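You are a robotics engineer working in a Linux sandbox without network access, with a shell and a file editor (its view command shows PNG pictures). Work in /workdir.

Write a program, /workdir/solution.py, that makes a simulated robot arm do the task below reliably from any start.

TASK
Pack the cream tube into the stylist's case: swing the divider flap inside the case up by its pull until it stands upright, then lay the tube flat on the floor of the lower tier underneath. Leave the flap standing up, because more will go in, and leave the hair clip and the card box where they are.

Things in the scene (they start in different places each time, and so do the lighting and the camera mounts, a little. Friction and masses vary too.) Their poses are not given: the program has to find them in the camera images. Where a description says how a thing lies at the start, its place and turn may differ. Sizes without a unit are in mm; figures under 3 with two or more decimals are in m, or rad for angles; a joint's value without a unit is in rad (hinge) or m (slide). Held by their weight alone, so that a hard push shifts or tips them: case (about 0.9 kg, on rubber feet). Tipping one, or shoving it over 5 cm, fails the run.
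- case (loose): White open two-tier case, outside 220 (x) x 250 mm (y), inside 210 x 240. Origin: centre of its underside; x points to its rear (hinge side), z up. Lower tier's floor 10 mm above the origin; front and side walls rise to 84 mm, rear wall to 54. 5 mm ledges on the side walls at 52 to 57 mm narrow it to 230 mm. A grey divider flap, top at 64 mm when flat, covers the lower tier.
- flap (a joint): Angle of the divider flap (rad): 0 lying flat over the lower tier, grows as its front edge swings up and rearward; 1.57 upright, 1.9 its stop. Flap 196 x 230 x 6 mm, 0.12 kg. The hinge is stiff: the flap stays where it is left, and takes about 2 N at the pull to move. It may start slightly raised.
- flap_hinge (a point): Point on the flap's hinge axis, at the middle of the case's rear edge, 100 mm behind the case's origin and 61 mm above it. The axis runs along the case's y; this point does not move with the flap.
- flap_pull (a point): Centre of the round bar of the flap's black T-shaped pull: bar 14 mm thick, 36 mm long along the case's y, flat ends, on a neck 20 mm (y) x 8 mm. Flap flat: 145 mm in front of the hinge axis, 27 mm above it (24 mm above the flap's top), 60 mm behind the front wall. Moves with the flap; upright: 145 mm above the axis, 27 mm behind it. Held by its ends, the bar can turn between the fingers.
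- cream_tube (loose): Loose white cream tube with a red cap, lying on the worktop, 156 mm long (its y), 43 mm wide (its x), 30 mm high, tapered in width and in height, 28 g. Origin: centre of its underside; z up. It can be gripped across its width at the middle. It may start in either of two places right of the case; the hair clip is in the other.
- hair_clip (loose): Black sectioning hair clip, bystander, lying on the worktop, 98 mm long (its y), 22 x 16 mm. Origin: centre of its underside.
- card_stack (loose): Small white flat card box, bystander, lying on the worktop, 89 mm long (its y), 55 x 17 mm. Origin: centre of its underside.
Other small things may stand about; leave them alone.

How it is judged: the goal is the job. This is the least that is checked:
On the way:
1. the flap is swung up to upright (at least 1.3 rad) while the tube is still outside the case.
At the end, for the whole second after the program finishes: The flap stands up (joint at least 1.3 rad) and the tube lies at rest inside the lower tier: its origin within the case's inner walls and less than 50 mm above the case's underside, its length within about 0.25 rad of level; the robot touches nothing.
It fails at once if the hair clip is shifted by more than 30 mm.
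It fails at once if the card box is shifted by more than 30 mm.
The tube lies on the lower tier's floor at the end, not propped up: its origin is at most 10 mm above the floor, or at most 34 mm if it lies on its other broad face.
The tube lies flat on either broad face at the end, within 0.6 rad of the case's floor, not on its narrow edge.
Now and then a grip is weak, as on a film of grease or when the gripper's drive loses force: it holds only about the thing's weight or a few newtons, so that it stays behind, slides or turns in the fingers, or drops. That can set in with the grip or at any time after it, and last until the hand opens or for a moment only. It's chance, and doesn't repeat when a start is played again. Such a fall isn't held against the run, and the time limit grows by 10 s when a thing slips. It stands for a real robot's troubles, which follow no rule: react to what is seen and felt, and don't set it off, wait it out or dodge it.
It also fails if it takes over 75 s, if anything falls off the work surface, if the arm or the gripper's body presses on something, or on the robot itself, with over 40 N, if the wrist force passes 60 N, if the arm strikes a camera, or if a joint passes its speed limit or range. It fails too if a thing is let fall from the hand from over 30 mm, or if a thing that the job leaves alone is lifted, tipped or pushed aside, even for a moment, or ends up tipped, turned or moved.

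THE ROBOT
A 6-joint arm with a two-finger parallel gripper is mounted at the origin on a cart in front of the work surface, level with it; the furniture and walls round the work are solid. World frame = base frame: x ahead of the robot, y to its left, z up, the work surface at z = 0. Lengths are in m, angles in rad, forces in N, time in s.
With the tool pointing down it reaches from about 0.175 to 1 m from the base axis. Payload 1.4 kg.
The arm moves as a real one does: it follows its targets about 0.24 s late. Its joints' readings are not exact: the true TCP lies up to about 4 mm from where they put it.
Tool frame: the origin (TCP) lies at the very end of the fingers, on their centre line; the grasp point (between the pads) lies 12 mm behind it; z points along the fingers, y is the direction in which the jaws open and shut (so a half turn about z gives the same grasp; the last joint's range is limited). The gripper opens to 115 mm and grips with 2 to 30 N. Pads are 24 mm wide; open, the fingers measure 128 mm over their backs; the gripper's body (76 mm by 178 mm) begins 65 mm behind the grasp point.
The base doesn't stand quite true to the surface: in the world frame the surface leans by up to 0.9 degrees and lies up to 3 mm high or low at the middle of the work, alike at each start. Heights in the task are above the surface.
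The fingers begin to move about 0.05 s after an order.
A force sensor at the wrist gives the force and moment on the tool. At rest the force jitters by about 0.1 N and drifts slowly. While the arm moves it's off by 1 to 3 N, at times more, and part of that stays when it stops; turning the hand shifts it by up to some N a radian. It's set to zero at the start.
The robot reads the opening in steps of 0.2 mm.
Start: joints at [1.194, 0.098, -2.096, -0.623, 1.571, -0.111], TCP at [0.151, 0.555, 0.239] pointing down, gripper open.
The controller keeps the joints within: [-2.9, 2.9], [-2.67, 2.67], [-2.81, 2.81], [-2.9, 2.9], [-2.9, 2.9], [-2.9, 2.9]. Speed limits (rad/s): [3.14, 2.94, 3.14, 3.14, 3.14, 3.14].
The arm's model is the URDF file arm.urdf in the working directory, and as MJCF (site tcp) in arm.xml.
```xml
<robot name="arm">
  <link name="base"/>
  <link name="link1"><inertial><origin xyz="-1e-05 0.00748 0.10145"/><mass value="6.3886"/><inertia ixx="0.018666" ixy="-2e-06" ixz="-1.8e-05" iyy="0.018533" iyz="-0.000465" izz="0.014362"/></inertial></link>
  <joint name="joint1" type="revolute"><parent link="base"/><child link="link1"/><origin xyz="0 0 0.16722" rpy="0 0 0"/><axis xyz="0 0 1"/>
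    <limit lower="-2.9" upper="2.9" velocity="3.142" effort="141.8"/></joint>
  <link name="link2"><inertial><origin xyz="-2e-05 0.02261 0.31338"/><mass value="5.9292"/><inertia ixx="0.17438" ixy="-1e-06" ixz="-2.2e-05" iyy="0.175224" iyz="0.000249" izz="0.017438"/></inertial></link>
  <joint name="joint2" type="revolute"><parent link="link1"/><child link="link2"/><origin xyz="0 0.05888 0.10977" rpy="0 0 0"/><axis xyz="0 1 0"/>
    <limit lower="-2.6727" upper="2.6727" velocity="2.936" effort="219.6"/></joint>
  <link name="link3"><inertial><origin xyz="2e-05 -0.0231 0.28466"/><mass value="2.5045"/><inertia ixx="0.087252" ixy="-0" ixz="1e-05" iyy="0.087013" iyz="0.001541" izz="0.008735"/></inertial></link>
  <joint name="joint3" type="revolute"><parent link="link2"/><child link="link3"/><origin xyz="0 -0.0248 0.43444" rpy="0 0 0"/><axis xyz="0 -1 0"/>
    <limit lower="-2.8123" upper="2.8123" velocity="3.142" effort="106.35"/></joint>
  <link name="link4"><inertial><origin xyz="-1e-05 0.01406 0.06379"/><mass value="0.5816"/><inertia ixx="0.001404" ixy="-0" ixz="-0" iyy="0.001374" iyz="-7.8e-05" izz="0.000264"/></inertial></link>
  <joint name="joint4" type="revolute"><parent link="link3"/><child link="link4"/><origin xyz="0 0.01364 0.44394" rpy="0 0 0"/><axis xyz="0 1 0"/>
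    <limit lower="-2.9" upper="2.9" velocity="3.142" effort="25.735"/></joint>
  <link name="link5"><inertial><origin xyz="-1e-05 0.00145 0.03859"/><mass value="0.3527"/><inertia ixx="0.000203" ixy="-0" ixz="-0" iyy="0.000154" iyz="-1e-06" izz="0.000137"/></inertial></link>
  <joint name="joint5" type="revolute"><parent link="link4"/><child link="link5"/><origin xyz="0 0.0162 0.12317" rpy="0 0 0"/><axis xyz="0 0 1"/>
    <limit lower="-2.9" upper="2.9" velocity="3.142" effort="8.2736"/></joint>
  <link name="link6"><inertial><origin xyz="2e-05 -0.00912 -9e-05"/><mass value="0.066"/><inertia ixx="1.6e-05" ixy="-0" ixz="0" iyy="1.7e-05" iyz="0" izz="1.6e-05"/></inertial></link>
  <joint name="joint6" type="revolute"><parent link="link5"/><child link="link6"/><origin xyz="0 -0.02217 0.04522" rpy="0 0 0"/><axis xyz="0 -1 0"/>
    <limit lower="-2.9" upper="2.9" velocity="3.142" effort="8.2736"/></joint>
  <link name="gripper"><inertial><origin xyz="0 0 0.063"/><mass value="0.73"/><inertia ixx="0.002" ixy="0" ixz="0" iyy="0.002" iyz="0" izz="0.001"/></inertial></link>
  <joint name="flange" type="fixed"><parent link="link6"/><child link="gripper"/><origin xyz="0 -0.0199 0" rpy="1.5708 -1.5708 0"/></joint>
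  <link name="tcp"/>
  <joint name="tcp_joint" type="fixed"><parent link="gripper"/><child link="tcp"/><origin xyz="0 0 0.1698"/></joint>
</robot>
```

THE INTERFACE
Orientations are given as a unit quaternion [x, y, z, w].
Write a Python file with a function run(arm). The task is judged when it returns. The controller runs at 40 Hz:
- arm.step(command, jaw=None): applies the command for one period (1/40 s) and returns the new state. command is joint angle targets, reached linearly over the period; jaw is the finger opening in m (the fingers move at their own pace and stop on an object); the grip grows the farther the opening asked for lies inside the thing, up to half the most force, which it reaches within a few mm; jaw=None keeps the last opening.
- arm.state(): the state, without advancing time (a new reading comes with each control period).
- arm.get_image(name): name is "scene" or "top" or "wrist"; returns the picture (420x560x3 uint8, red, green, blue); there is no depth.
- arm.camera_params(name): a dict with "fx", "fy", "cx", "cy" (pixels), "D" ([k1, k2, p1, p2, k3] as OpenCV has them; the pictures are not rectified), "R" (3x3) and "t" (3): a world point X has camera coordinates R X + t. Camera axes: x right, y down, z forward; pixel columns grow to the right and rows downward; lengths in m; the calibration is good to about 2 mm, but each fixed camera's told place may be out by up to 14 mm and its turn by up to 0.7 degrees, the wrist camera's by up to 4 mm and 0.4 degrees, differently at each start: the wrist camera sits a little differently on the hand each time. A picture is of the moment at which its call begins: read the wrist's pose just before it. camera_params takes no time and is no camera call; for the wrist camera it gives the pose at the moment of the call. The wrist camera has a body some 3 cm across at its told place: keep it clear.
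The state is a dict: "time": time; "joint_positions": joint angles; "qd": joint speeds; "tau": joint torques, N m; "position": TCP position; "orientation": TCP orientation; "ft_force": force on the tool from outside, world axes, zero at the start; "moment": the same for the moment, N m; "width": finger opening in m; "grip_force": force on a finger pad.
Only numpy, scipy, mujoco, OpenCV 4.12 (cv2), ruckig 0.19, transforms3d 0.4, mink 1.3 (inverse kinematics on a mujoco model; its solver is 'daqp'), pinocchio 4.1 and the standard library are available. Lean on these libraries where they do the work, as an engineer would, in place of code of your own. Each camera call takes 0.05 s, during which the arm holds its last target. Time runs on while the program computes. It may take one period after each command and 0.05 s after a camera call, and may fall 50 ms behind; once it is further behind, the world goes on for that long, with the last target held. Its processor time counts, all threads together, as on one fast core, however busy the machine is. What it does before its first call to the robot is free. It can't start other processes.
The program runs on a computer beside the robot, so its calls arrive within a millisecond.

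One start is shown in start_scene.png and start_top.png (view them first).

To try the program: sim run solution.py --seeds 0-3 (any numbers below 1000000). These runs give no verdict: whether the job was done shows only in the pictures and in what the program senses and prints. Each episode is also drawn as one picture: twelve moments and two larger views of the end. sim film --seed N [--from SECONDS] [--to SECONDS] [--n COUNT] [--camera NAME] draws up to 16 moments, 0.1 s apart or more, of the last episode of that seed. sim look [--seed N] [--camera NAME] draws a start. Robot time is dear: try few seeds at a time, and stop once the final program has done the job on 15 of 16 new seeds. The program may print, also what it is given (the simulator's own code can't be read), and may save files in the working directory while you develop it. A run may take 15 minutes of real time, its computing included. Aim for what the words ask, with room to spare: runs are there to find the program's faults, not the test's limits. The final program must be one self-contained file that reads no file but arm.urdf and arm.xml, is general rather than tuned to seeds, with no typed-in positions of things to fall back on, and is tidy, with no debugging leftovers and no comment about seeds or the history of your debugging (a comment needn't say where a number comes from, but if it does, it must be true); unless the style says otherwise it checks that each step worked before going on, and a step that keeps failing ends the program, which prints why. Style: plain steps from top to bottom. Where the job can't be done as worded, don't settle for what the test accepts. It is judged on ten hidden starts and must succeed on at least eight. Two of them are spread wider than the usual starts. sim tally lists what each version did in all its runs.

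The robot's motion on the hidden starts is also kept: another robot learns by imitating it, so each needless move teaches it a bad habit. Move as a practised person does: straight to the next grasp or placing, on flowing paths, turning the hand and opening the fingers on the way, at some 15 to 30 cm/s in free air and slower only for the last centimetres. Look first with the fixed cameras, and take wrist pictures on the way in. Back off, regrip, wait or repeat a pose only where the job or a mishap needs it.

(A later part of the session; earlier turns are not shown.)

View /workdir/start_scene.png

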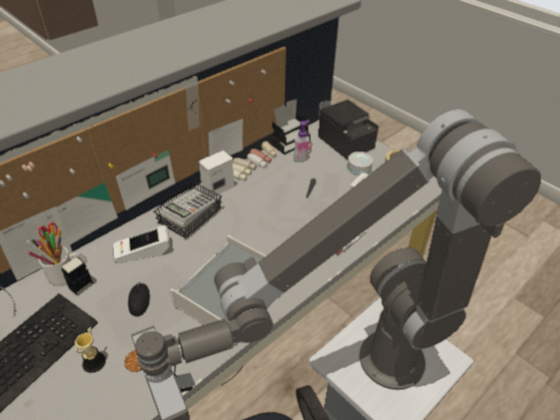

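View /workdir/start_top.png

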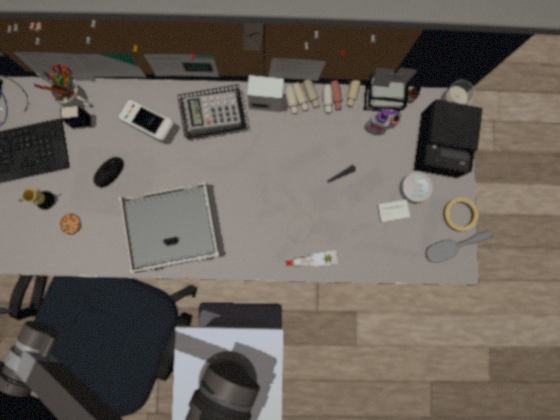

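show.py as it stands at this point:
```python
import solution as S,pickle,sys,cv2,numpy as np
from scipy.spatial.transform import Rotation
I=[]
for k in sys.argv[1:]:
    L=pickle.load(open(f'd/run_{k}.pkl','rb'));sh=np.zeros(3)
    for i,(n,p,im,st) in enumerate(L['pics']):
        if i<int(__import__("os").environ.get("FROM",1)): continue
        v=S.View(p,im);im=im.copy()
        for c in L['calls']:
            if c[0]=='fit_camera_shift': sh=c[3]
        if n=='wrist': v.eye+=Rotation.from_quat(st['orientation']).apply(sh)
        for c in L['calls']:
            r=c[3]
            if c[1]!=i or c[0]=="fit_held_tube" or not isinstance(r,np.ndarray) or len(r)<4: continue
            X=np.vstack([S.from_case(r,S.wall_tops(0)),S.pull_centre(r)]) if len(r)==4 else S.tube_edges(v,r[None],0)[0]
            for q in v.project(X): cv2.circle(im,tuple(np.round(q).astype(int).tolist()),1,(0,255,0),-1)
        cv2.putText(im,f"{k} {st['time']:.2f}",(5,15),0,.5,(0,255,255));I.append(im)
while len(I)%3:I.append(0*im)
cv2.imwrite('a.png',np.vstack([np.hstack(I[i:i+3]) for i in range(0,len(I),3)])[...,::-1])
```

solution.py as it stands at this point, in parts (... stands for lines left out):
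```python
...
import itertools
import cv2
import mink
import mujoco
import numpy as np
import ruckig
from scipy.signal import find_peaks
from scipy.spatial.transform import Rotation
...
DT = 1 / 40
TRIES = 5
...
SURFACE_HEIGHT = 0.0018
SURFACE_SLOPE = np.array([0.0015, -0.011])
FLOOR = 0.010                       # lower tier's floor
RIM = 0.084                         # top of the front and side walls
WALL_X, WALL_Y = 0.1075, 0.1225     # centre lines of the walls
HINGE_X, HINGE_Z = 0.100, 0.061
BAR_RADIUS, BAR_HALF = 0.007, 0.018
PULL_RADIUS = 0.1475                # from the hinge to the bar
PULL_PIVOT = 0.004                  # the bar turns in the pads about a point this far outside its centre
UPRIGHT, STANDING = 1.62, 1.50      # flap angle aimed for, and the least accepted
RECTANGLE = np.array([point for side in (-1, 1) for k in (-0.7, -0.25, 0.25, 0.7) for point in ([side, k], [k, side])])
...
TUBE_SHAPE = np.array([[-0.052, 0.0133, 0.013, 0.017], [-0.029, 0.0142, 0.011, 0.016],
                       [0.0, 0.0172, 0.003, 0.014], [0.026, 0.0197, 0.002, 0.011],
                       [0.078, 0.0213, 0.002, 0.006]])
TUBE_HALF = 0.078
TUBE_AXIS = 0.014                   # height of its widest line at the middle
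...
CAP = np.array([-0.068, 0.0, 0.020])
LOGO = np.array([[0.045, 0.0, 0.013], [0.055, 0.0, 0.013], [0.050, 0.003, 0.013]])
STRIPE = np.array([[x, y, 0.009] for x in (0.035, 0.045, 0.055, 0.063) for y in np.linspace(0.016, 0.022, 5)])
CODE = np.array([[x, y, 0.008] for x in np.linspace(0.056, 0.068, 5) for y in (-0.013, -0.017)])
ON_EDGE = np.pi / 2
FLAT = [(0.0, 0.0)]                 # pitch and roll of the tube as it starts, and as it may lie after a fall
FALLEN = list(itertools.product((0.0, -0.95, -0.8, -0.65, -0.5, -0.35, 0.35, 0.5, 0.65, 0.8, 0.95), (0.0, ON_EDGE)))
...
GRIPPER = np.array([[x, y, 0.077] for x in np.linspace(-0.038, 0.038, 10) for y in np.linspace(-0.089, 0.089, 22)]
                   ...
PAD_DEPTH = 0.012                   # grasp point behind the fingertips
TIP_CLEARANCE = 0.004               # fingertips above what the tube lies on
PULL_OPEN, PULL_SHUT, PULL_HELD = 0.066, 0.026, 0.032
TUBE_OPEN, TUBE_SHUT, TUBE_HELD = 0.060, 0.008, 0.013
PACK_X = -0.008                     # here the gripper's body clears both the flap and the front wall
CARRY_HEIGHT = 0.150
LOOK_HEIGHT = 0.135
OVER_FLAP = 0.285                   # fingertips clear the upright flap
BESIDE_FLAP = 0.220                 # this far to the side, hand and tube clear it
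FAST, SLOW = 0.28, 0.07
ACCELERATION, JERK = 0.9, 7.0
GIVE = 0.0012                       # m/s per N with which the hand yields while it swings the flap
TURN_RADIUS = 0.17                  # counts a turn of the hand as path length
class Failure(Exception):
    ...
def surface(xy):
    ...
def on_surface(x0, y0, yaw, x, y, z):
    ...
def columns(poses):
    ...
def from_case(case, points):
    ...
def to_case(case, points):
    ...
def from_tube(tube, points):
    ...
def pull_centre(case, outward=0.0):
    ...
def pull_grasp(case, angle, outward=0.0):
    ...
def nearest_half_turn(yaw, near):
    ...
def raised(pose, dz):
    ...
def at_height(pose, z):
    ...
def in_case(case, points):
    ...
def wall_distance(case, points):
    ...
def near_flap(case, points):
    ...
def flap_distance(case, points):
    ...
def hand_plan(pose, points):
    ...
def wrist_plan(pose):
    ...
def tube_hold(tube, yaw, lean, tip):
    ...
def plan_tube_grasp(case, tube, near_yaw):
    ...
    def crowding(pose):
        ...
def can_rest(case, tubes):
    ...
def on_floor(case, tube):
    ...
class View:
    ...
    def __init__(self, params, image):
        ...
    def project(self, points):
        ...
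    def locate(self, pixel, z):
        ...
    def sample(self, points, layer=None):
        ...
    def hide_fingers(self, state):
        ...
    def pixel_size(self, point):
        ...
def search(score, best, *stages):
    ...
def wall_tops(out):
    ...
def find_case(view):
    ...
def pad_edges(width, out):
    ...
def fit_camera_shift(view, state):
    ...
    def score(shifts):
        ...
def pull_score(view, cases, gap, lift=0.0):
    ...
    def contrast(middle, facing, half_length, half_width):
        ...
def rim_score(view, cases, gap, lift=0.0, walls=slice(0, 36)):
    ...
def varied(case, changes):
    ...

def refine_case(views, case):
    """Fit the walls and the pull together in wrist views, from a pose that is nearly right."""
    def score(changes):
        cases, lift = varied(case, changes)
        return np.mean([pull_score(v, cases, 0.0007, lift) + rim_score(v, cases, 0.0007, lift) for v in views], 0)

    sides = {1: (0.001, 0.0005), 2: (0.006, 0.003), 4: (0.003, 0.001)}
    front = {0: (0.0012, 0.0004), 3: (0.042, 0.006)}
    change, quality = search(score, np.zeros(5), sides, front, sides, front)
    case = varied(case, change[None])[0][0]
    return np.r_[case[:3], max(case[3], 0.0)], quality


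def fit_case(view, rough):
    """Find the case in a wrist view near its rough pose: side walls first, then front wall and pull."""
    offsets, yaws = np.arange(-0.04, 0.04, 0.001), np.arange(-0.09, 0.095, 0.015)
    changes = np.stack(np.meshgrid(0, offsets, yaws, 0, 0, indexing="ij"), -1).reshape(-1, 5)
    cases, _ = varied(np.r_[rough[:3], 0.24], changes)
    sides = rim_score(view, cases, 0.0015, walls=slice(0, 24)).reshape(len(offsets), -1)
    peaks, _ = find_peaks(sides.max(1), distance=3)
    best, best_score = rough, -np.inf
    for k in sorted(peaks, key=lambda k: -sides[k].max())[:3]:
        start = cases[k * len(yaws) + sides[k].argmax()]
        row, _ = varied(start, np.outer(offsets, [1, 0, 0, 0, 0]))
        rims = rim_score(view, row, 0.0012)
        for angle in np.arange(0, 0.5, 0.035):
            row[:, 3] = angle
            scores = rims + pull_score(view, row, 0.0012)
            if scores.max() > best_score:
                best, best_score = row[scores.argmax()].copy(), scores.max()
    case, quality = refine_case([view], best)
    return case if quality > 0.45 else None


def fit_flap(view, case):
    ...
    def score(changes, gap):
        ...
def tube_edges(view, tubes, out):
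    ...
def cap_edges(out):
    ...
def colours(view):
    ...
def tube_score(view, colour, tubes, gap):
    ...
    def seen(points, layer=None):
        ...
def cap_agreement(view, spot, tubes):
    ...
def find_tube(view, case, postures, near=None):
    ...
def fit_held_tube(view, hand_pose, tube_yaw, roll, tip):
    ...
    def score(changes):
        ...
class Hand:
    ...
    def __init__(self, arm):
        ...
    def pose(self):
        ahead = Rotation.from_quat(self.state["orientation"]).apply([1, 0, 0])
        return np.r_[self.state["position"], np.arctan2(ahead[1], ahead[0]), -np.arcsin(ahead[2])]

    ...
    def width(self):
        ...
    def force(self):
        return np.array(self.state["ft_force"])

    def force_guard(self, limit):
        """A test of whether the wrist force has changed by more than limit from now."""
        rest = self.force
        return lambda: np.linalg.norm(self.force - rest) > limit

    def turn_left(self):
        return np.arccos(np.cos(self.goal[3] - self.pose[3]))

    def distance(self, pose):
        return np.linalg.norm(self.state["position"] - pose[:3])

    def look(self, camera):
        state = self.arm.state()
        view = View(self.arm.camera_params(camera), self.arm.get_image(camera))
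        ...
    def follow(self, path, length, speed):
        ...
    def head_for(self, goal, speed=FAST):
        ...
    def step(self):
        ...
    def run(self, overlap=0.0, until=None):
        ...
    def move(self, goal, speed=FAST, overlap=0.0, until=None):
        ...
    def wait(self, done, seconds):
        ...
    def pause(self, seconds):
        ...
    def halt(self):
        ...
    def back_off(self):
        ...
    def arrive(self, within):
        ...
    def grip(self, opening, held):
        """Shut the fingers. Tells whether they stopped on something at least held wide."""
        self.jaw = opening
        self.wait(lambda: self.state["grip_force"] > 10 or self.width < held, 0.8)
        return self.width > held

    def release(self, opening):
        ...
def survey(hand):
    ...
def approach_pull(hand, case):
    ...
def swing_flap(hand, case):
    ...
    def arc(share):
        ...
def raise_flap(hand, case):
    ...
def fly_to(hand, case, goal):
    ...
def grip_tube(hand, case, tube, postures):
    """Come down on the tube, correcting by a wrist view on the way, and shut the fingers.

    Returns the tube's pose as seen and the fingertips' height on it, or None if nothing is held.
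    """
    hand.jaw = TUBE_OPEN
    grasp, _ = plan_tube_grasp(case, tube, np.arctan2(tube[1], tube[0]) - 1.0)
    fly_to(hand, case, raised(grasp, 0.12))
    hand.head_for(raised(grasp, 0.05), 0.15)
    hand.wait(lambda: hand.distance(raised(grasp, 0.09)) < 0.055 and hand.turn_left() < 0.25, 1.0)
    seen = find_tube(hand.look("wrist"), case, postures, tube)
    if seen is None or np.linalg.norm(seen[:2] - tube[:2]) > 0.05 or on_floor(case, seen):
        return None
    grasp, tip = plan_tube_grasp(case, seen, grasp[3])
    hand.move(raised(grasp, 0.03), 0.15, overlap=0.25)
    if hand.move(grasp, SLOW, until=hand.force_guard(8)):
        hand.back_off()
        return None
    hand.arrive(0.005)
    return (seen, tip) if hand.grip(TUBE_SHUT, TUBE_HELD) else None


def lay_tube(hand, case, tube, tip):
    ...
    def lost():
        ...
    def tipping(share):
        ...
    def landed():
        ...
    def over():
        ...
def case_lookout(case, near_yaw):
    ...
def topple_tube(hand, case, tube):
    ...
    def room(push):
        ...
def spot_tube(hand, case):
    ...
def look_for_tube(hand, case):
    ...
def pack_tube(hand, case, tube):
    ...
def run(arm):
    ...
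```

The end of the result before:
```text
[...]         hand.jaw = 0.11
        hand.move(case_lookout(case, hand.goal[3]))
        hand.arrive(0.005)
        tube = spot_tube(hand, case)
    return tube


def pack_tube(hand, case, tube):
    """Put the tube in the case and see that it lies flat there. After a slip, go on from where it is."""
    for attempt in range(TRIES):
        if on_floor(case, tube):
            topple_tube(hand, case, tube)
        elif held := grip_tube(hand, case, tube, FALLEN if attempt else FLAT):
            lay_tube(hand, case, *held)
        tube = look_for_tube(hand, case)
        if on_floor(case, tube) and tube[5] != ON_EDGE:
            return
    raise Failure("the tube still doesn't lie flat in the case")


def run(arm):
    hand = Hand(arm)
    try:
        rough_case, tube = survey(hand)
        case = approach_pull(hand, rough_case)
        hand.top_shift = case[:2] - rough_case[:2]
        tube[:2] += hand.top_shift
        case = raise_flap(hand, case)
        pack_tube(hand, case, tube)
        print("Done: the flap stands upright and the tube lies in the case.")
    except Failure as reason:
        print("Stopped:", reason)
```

```bash
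cd /workdir; python3 - <<'E'
s=open('solution.py').read()
def rep(a,b):
    global s
    assert a in s,a
    s=s.replace(a,b)
rep('''        return np.r_[self.state["position"], np.arctan2(ahead[1], ahead[0]), -np''','''        joints = self.state["joint_positions"]
        yaw = np.unwrap([joints[0] - joints[5], np.arctan2(ahead[1], ahead[0])])[1]
        return np.r_[self.state["position"], yaw, -np''')
rep('''    def turn_left(self):
        return np.arccos(np.cos(self.goal[3] - self.pose[3]))

''','')
rep("hand.turn_left() < 0.25","abs(hand.pose[3] - grasp[3]) < 0.25")
rep('["grip_force"] > 10','["grip_force"] > 1.5')
open('solution.py','w').write(s)
E
cat > t9.py <<'E'
import solution as S,pickle,glob,numpy as np,time
from scipy.spatial.transform import Rotation
np.set_printoptions(precision=3,suppress=True,linewidth=170);rng=np.random.default_rng(0);T=[]
for f in sorted(glob.glob('d/run_[0-9]*')):
    P=pickle.load(open(f,'rb'))['pics'];V=[S.View(*p[1:3]) for p in P[:3]]
    a=S.fit_case(V[1],S.find_case(V[0]));R=[]
    for k in range(12):
        t=time.time();b=S.fit_case(V[1],a+rng.uniform(-1,1,4)*[.027,.027,.06,0]);t1=time.time()
        if b is None: print('none');continue
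        c,q=S.refine_case(V[1:],b);R.append([*c,q]);T.append((t1-t,time.time()-t1))
    R=np.array(R);print(f[6:-4],np.ptp(R,axis=0)*[1e3,1e3,1,1,1],R[:,4].min().round(2))
print(np.mean(T,0))
E
python3 t9.py
```

```text
10367 [1.992 2.104 0.012 0.048 0.274] 0.99
14649 [0.383 0.484 0.006 0.008 0.013] 1.07
17120 [0.245 0.436 0.005 0.001 0.011] 1.08
17371 [0.344 0.44  0.004 0.007 0.011] 1.06
17705 [0.479 0.32  0.004 0.012 0.017] 1.22
24388 [0.29  0.498 0.008 0.001 0.032] 1.13
29380 [0.325 0.339 0.004 0.017 0.009] 0.92
30099 [0.654 0.505 0.005 0.012 0.018] 1.22
38431 [0.631 0.44  0.004 0.006 0.009] 1.14
41034 [0.259 0.374 0.004 0.007 0.008] 1.12
47916 [0.354 0.446 0.005 0.006 0.01 ] 1.23
48269 [0.384 0.487 0.004 0.012 0.009] 1.02
48883 [0.283 0.494 0.005 0.006 0.012] 1.21
52025 [0.35  0.389 0.004 0.006 0.01 ] 1.19
65398 [0.66  0.623 0.012 0.018 0.026] 1.0
66339 [1.436 0.791 0.007 0.036 0.13 ] 1.11
72602 [0.635 0.369 0.005 0.018 0.016] 0.99
75173 [0.662 0.578 0.009 0.017 0.021] 1.12
83672 [0.325 0.491 0.006 0.006 0.013] 1.24
83759 [0.346 0.359 0.005 0.012 0.016] 1.08
[0.045 0.018]
```

```bash
cd /workdir; python3 - <<'E'
s=open('solution.py').read()
a="        start = cases[k * len(yaws) + sides[k].argmax()]\n"
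assert a in s
s=s.replace(a,'''        start, _ = search(lambda c: rim_score(view, c, 0.0007, walls=slice(0, 24)),
                          cases[k * len(yaws) + sides[k].argmax()], {1: (0.003, 0.0005), 2: (0.012, 0.004)})
''')
s=s.replace("sides = {1: (0.001, 0.0005), 2: (0.006, 0.003), 4: (0.003, 0.001)}","sides = {1: (0.0015, 0.0005), 2: (0.006, 0.003), 4: (0.003, 0.001)}")
open('solution.py','w').write(s)
E
python3 t9.py | awk '{print}' | sort -k5 | tail -21; python3 show.py 10367
```

View /workdir/a.png

```text
[0.049 0.021]
24388 [0.292 0.494 0.004 0.    0.011] 1.15
14649 [0.387 0.407 0.005 0.    0.012] 1.07
17120 [0.363 0.393 0.003 0.006 0.01 ] 1.08
52025 [0.331 0.419 0.004 0.006 0.01 ] 1.19
48883 [0.312 0.442 0.005 0.006 0.013] 1.21
47916 [0.326 0.469 0.005 0.006 0.013] 1.22
66339 [0.564 0.536 0.006 0.006 0.028] 1.21
83672 [0.317 0.422 0.005 0.007 0.006] 1.25
83759 [0.351 0.413 0.004 0.011 0.01 ] 1.09
41034 [0.339 0.391 0.005 0.012 0.008] 1.12
29380 [0.467 0.408 0.004 0.012 0.009] 0.92
48269 [0.416 0.409 0.003 0.012 0.01 ] 1.02
38431 [0.563 0.438 0.003 0.012 0.014] 1.14
17371 [0.331 0.49  0.005 0.012 0.015] 1.05
72602 [0.619 0.399 0.005 0.012 0.017] 0.99
75173 [0.32  0.4   0.005 0.013 0.008] 1.13
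30099 [0.332 0.426 0.003 0.013 0.018] 1.22
65398 [0.788 0.472 0.009 0.018 0.012] 1.01
17705 [0.539 0.55  0.008 0.018 0.017] 1.22
10367 [2.098 0.356 0.005 0.048 0.278] 0.99
```

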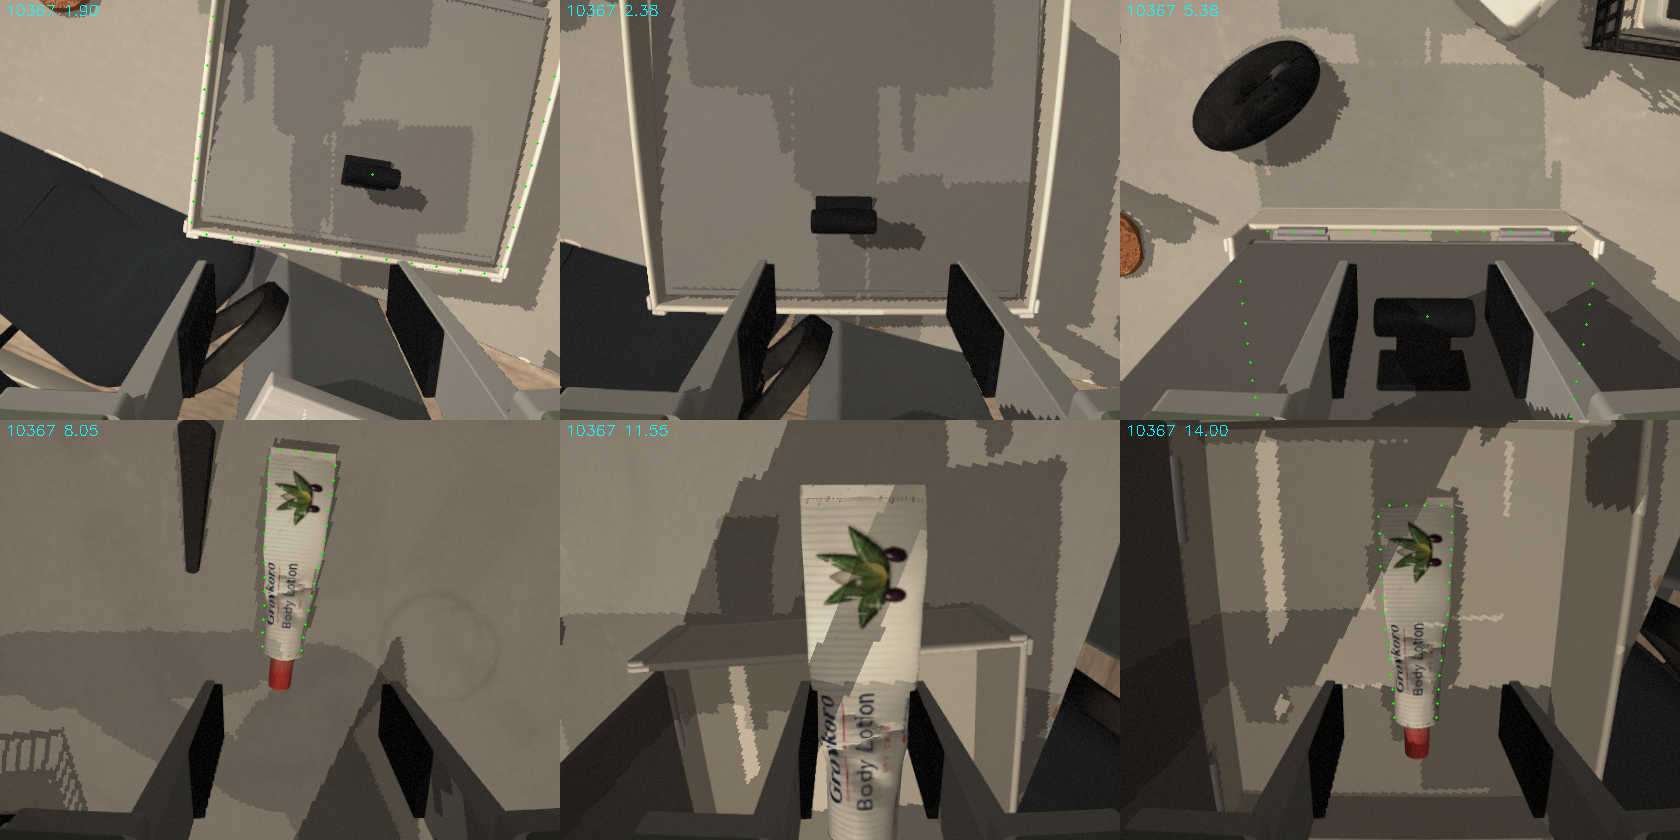

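```bash
cd /workdir; python3 - <<'E'
s=open('solution.py').read()
a='''    front = {0: (0.0012, 0.0004), 3: (0.042, 0.006)}
    change, quality = search(score, np.zeros(5), sides, front, sides, front)
'''
assert a in s
s=s.replace(a,'''    change, quality = search(score, np.zeros(5), sides, {0: (0.0035, 0.0007), 3: (0.075, 0.015)},
                             sides, {0: (0.0008, 0.0004), 3: (0.02, 0.005)})
''')
open('solution.py','w').write(s)
E
python3 t9.py | sort -k5 | tail -3; python3 -m pyflakes solution.py 2>&1 | head -3; awk 'length>120' solution.py; sed -n 1,75p solution.py; sim run solution.py --seeds 5000-5007 --film | sed 's/(forces smoothed.*limit)//' | grep -v printed:
```

```text
72602 [0.646 0.398 0.004 0.015 0.016] 0.99
17705 [0.567 0.401 0.005 0.015 0.017] 1.22
10367 [2.249 0.566 0.005 0.05  0.278] 0.99
"""Swing the case's divider flap upright, then lay the cream tube on the floor beneath it.

Poses are plain arrays, with heights counted from the work surface:
    case  [x, y, yaw, flap angle]
    tube  [x, y, height, yaw, pitch, roll]: yaw points from cap to tail, pitch raises the tail,
          roll is 0 on a broad face and ON_EDGE on a narrow one
The hand's pose is in the world frame: [x, y, z, yaw, lean], pointing straight down at lean 0.
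"""
import itertools

import cv2
import mink
import mujoco
import numpy as np
import ruckig
from scipy.signal import find_peaks
from scipy.spatial.transform import Rotation

cv2.setNumThreads(1)

DT = 1 / 40
TRIES = 5

# The work surface as the arm's readings place it, measured once by touch.
SURFACE_HEIGHT = 0.0018
SURFACE_SLOPE = np.array([0.0015, -0.011])

FLOOR = 0.010                       # lower tier's floor
RIM = 0.084                         # top of the front and side walls
WALL_X, WALL_Y = 0.1075, 0.1225     # centre lines of the walls
HINGE_X, HINGE_Z = 0.100, 0.061
BAR_RADIUS, BAR_HALF = 0.007, 0.018
PULL_RADIUS = 0.1475                # from the hinge to the bar
PULL_PIVOT = 0.004                  # the bar turns in the pads about a point this far outside its centre
UPRIGHT, STANDING = 1.62, 1.50      # flap angle aimed for, and the least accepted
RECTANGLE = np.array([point for side in (-1, 1) for k in (-0.7, -0.25, 0.25, 0.7) for point in ([side, k], [k, side])])

# The tube's cross-sections: place along its length, half width, half thickness, height of the centre.
TUBE_SHAPE = np.array([[-0.052, 0.0133, 0.013, 0.017], [-0.029, 0.0142, 0.011, 0.016],
                       [0.0, 0.0172, 0.003, 0.014], [0.026, 0.0197, 0.002, 0.011],
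                       [0.078, 0.0213, 0.002, 0.006]])
TUBE_HALF = 0.078
TUBE_AXIS = 0.014                   # height of its widest line at the middle
# Its marks: red cap, green logo on the front, red stripe and dark code on the back.
CAP = np.array([-0.068, 0.0, 0.020])
LOGO = np.array([[0.045, 0.0, 0.013], [0.055, 0.0, 0.013], [0.050, 0.003, 0.013]])
STRIPE = np.array([[x, y, 0.009] for x in (0.035, 0.045, 0.055, 0.063) for y in np.linspace(0.016, 0.022, 5)])
CODE = np.array([[x, y, 0.008] for x in np.linspace(0.056, 0.068, 5) for y in (-0.013, -0.017)])
ON_EDGE = np.pi / 2
FLAT = [(0.0, 0.0)]                 # pitch and roll of the tube as it starts, and as it may lie after a fall
FALLEN = list(itertools.product((0.0, -0.95, -0.8, -0.65, -0.5, -0.35, 0.35, 0.5, 0.65, 0.8, 0.95), (0.0, ON_EDGE)))

# Underside of the gripper's body and rim of the wrist camera: ahead, sideways, above the fingertips.
GRIPPER = np.array([[x, y, 0.077] for x in np.linspace(-0.038, 0.038, 10) for y in np.linspace(-0.089, 0.089, 22)]
                   + [[x, y, 0.150] for x in np.linspace(0.045, 0.085, 6) for y in (-0.022, 0.008)])
PAD_DEPTH = 0.012                   # grasp point behind the fingertips
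TIP_CLEARANCE = 0.004               # fingertips above what the tube lies on
PULL_OPEN, PULL_SHUT, PULL_HELD = 0.066, 0.026, 0.032
TUBE_OPEN, TUBE_SHUT, TUBE_HELD = 0.060, 0.008, 0.013
PACK_X = -0.008                     # here the gripper's body clears both the flap and the front wall
CARRY_HEIGHT = 0.150
LOOK_HEIGHT = 0.135
OVER_FLAP = 0.285                   # fingertips clear the upright flap
BESIDE_FLAP = 0.220                 # this far to the side, hand and tube clear it
FAST, SLOW = 0.28, 0.07
ACCELERATION, JERK = 0.9, 7.0
GIVE = 0.0012                       # m/s per N with which the hand yields while it swings the flap
TURN_RADIUS = 0.17                  # counts a turn of the hand as path length


class Failure(Exception):
    """A step that could not be done."""


# ---------------------------------------------------------------- geometry
seed 5000: ran (15.7 s, 0.05 s of it while the program computed)
  peaks : {'wrist_N': 6.16, 'joint_speed': 0.27}
    Done: the flap stands upright and the tube lies in the case.
seed 5001: ran (15.07 s, 0.09 s of it while the program computed)
  peaks : {'wrist_N': 5.65, 'joint_speed': 0.48}
    Done: the flap stands upright and the tube lies in the case.
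seed 5002: ran (15.13 s, 0.06 s of it while the program computed)
  peaks : {'wrist_N': 5.26, 'joint_speed': 0.42}
    Done: the flap stands upright and the tube lies in the case.
seed 5003: ran (15.18 s, 0.08 s of it while the program computed)
  peaks : {'wrist_N': 5.72, 'joint_speed': 0.28}
    Done: the flap stands upright and the tube lies in the case.
seed 5004: ran (16.47 s, 0.05 s of it while the program computed)
  peaks : {'wrist_N': 5.99, 'joint_speed': 0.28}
    Done: the flap stands upright and the tube lies in the case.
seed 5005: ran (14.8 s, 0.05 s of it while the program computed)
  peaks : {'wrist_N': 5.46, 'joint_speed': 0.33}
    Done: the flap stands upright and the tube lies in the case.
seed 5006: ran (15.9 s, 0.05 s of it while the program computed)
  peaks : {'wrist_N': 6.67, 'joint_speed': 0.24}
    Done: the flap stands upright and the tube lies in the case.
seed 5007: ran (15.78 s, 0.06 s of it while the program computed)
  peaks : {'wrist_N': 6.43, 'joint_speed': 0.25}
    Done: the flap stands upright and the tube lies in the case.
seed 5000 drawn, picture: /workdir/pics/film_67_5000.png
seed 5001 drawn, picture: /workdir/pics/film_67_5001.png
seed 5002 drawn, picture: /workdir/pics/film_67_5002.png
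seed 5003 drawn, picture: /workdir/pics/film_67_5003.png
seed 5004 drawn, picture: /workdir/pics/film_67_5004.png
seed 5005 drawn, picture: /workdir/pics/film_67_5005.png
seed 5006 drawn, picture: /workdir/pics/film_67_5006.png
seed 5007 drawn, picture: /workdir/pics/film_67_5007.png
8 run
```

```bash
cd /workdir; sim run solution.py --seeds 5008-5015 --film | sed 's/(forces smoothed.*limit)//' | grep -Ev "printed:|drawn"; sim tally | tail -32 | cut -c1-230; python3 - <<'E'
import cv2,glob,numpy as np
I=[]
for s in range(5000,5016):
    im=cv2.imread(glob.glob(f'pics/film_*_{s}.png')[0])[675:]
    I.append(cv2.putText(cv2.resize(im,None,fx=.66,fy=.66,interpolation=cv2.INTER_AREA),str(s),(5,40),0,.8,(0,255,0),2))
for k,n in enumerate('ab'): cv2.imwrite(n+'.png',np.vstack([np.hstack(I[i:i+2]) for i in range(8*k,8*k+8,2)]))
E
```

View /workdir/a.png

View /workdir/b.png

```text
seed 5008: ran (14.95 s)
  peaks : {'wrist_N': 5.37, 'joint_speed': 0.27}
    Done: the flap stands upright and the tube lies in the case.
seed 5009: ran (15.05 s)
  peaks : {'wrist_N': 5.53, 'joint_speed': 0.38}
    Done: the flap stands upright and the tube lies in the case.
seed 5010: ran (15.22 s, 0.07 s of it while the program computed)
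  peaks : {'wrist_N': 4.69, 'joint_speed': 0.27}
    Done: the flap stands upright and the tube lies in the case.
seed 5011: ran (15.26 s, 0.06 s of it while the program computed)
  peaks : {'wrist_N': 4.76, 'joint_speed': 0.21}
    Done: the flap stands upright and the tube lies in the case.
seed 5012: ran (15.55 s, 0.05 s of it while the program computed)
  peaks : {'wrist_N': 5.32, 'joint_speed': 0.26}
    Done: the flap stands upright and the tube lies in the case.
seed 5013: ran (15.15 s, 0.07 s of it while the program computed)
  peaks : {'wrist_N': 6.75, 'joint_speed': 0.29}
    Done: the flap stands upright and the tube lies in the case.
seed 5014: ran (14.57 s, 0.1 s of it while the program computed)
  peaks : {'wrist_N': 7.53, 'joint_speed': 0.34}
    Done: the flap stands upright and the tube lies in the case.
seed 5015: ran (15.43 s, 0.06 s of it while the program computed)
  peaks : {'wrist_N': 4.49, 'joint_speed': 0.23}
    Done: the flap stands upright and the tube lies in the case.
8 run
versions 1-15: 46 runs
version 16, dev.py: 1 runs, on seeds 24; peak wrist force 6 N, highest fall 86 mm, largest shift of a thing to be left alone 0 mm
version 17, dev.py: 1 runs, on seeds 24; peak wrist force 6 N, highest fall 44 mm, largest shift of a thing to be left alone 0 mm
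version 18, dev.py: 1 runs, on seeds 24; peak wrist force 60 N, highest fall 41 mm, largest shift of a thing to be left alone 0 mm
version 19, dev.py: 1 runs, on seeds 24; peak wrist force 6 N, highest fall 40 mm, largest shift of a thing to be left alone 11 mm
version 20, dev.py: 1 runs, on seeds 24; peak wrist force 22 N, highest fall 41 mm, largest shift of a thing to be left alone 0 mm
version 21, dev.py: 1 runs, on seeds 23; peak wrist force 15 N, highest fall 51 mm, largest shift of a thing to be left alone 0 mm
version 22, dev.py: 1 runs, on seeds 24; peak wrist force 22 N, highest fall 41 mm, largest shift of a thing to be left alone 0 mm
version 23, dev.py: 1 runs, on seeds 23; peak wrist force 6 N, highest fall 0 mm, largest shift of a thing to be left alone 0 mm
version 24, dev.py: 1 runs, on seeds 2; peak wrist force 47 N, highest fall 0 mm, largest shift of a thing to be left alone 0 mm
version 25, dev.py: 1 runs, on seeds 2; peak wrist force 23 N, highest fall 0 mm, largest shift of a thing to be left alone 0 mm
version 26, dev.py: 3 runs, on seeds 23,120,125; peak wrist force 6 N, highest fall 0 mm, largest shift of a thing to be left alone 0 mm
version 27, solution.py as it stands: 16 runs, on seeds 5000-5015; peak wrist force 8 N, highest fall 0 mm, largest shift of a thing to be left alone 0 mm
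```

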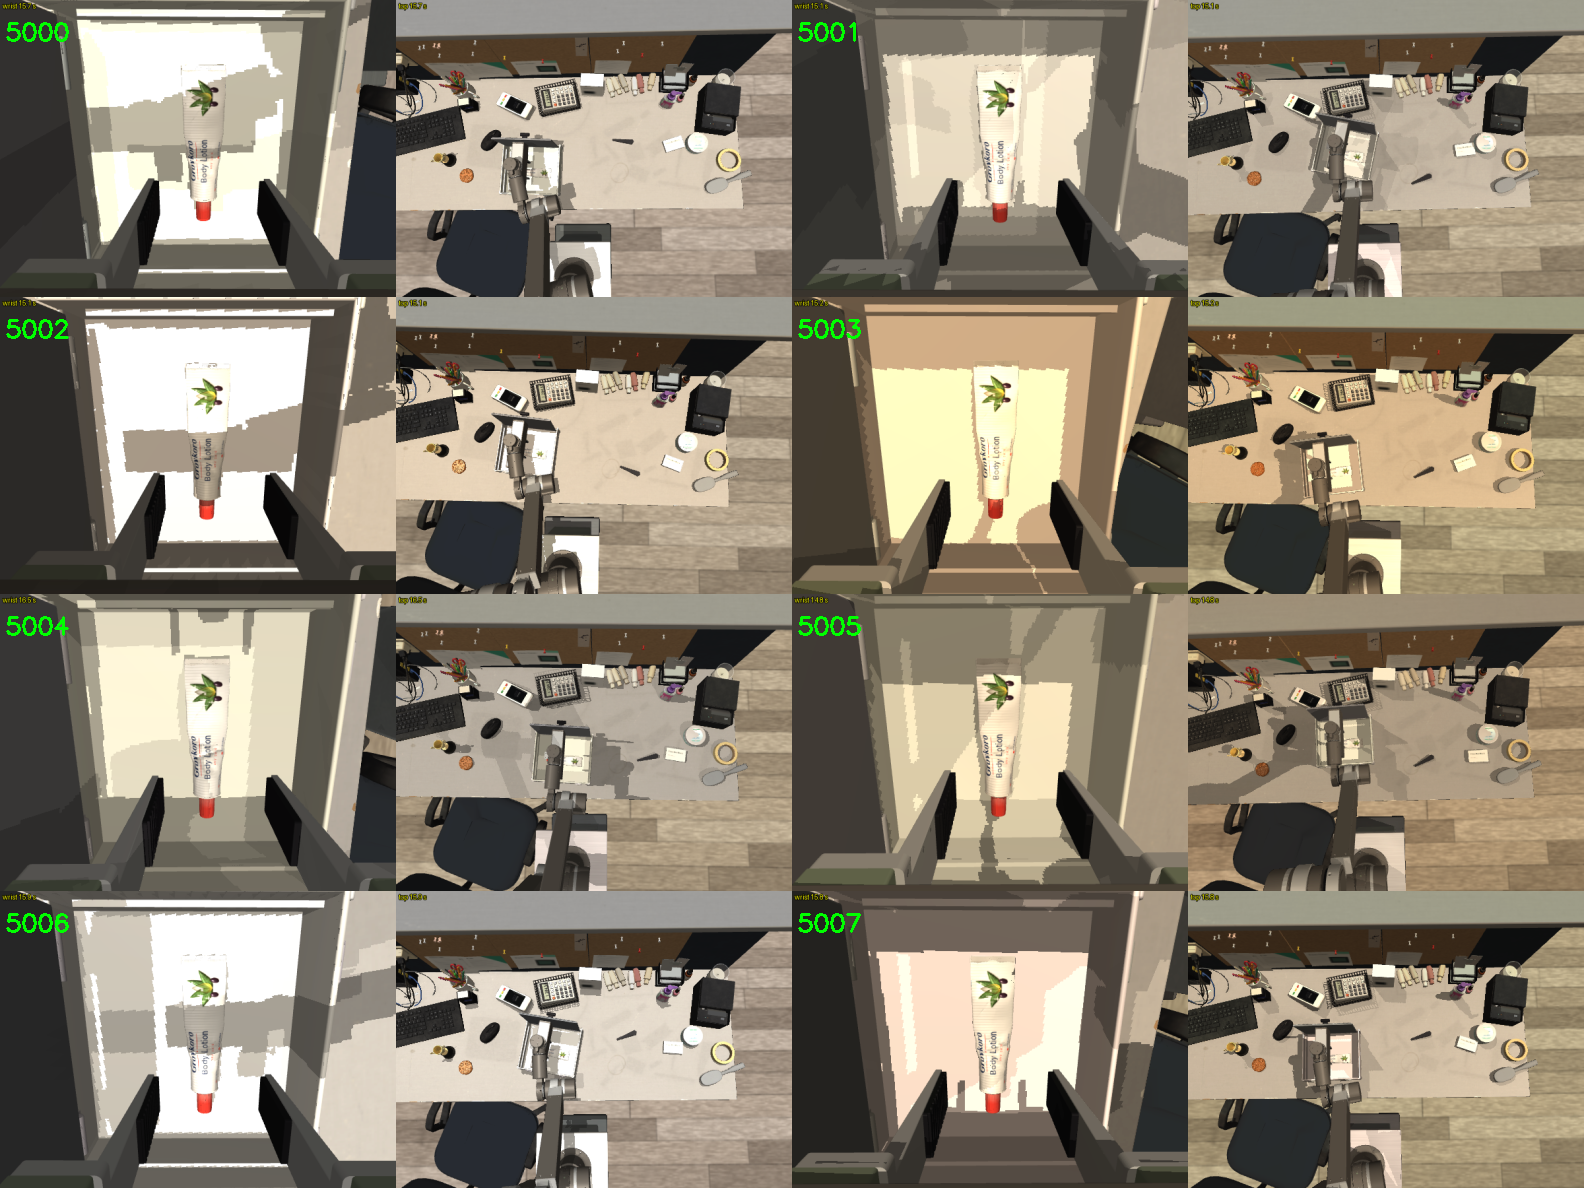

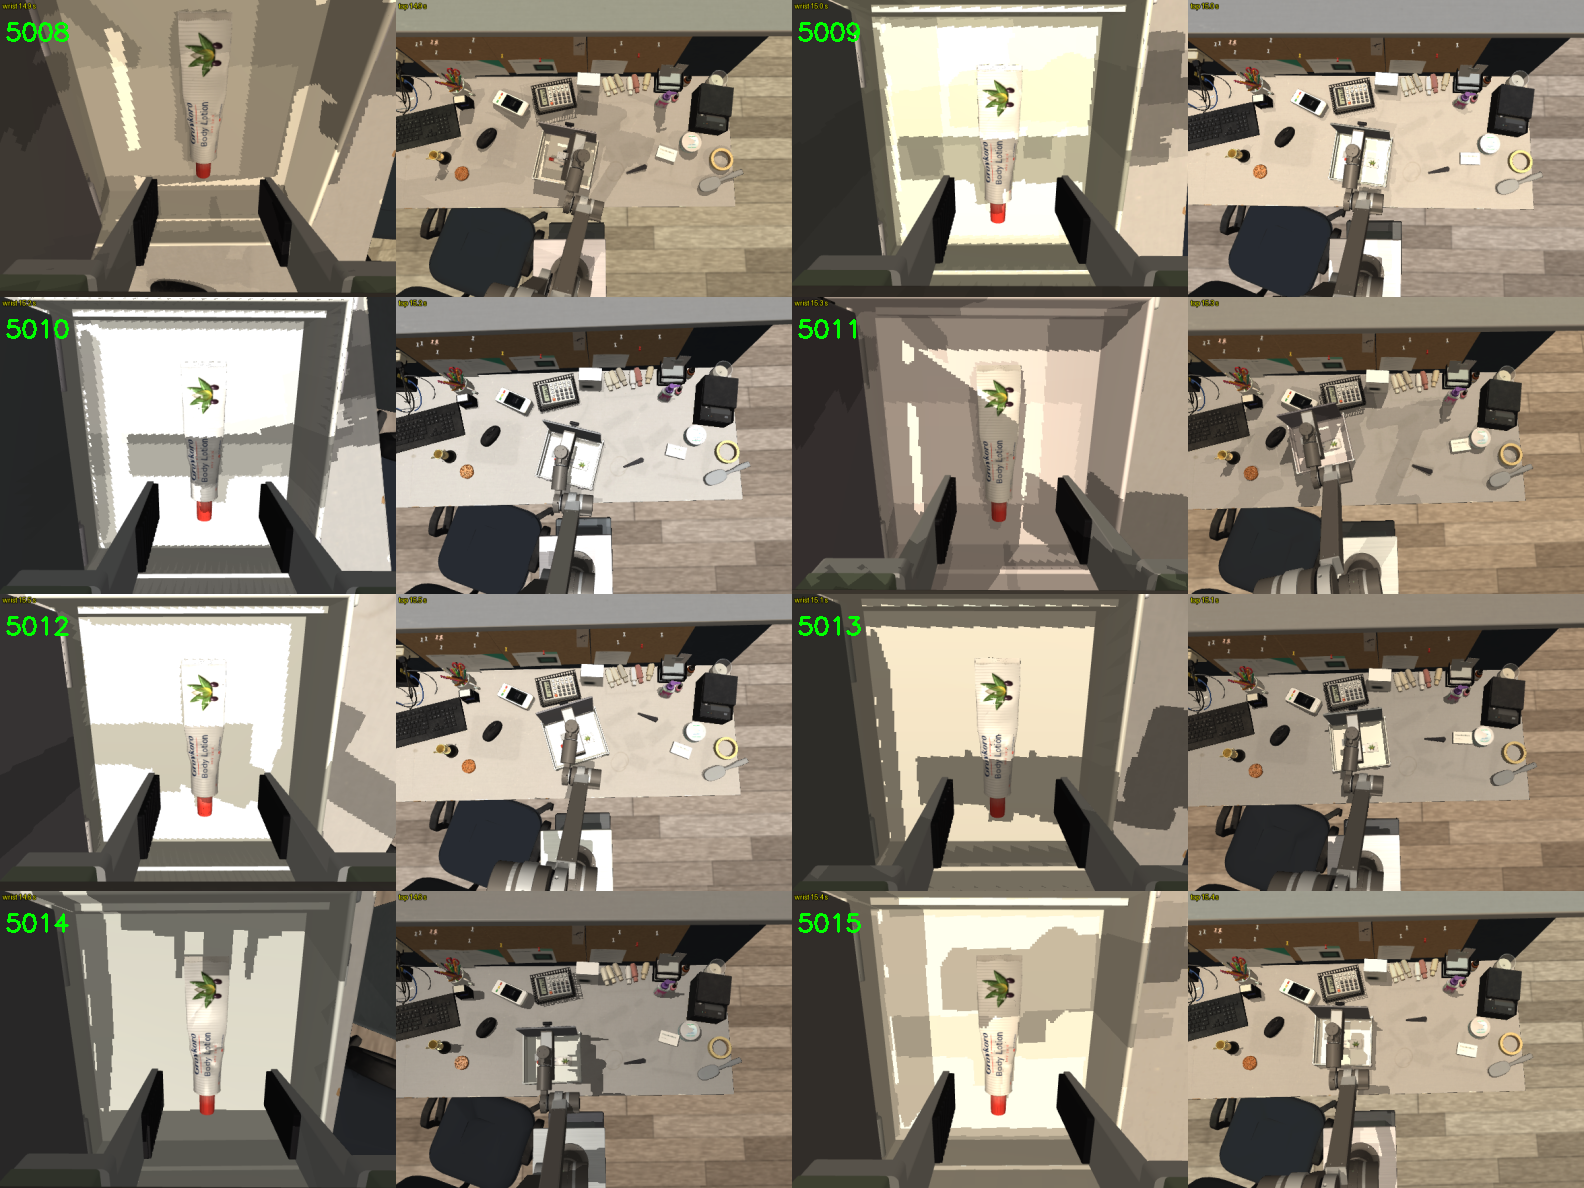

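```bash
cd /workdir; mkdir -p dev; for f in *.py *.sh a.png b.png d; do [ $f = solution.py ] || mv $f dev/; done; rm -rf __pycache__; grep -nE "print|open\(|seed" solution.py; ls
```

```text
892:        print("Done: the flap stands upright and the tube lies in the case.")
894:        print("Stopped:", reason)
arm.urdf
arm.xml
dev
pics
solution.py
start_scene.png
start_top.png
```

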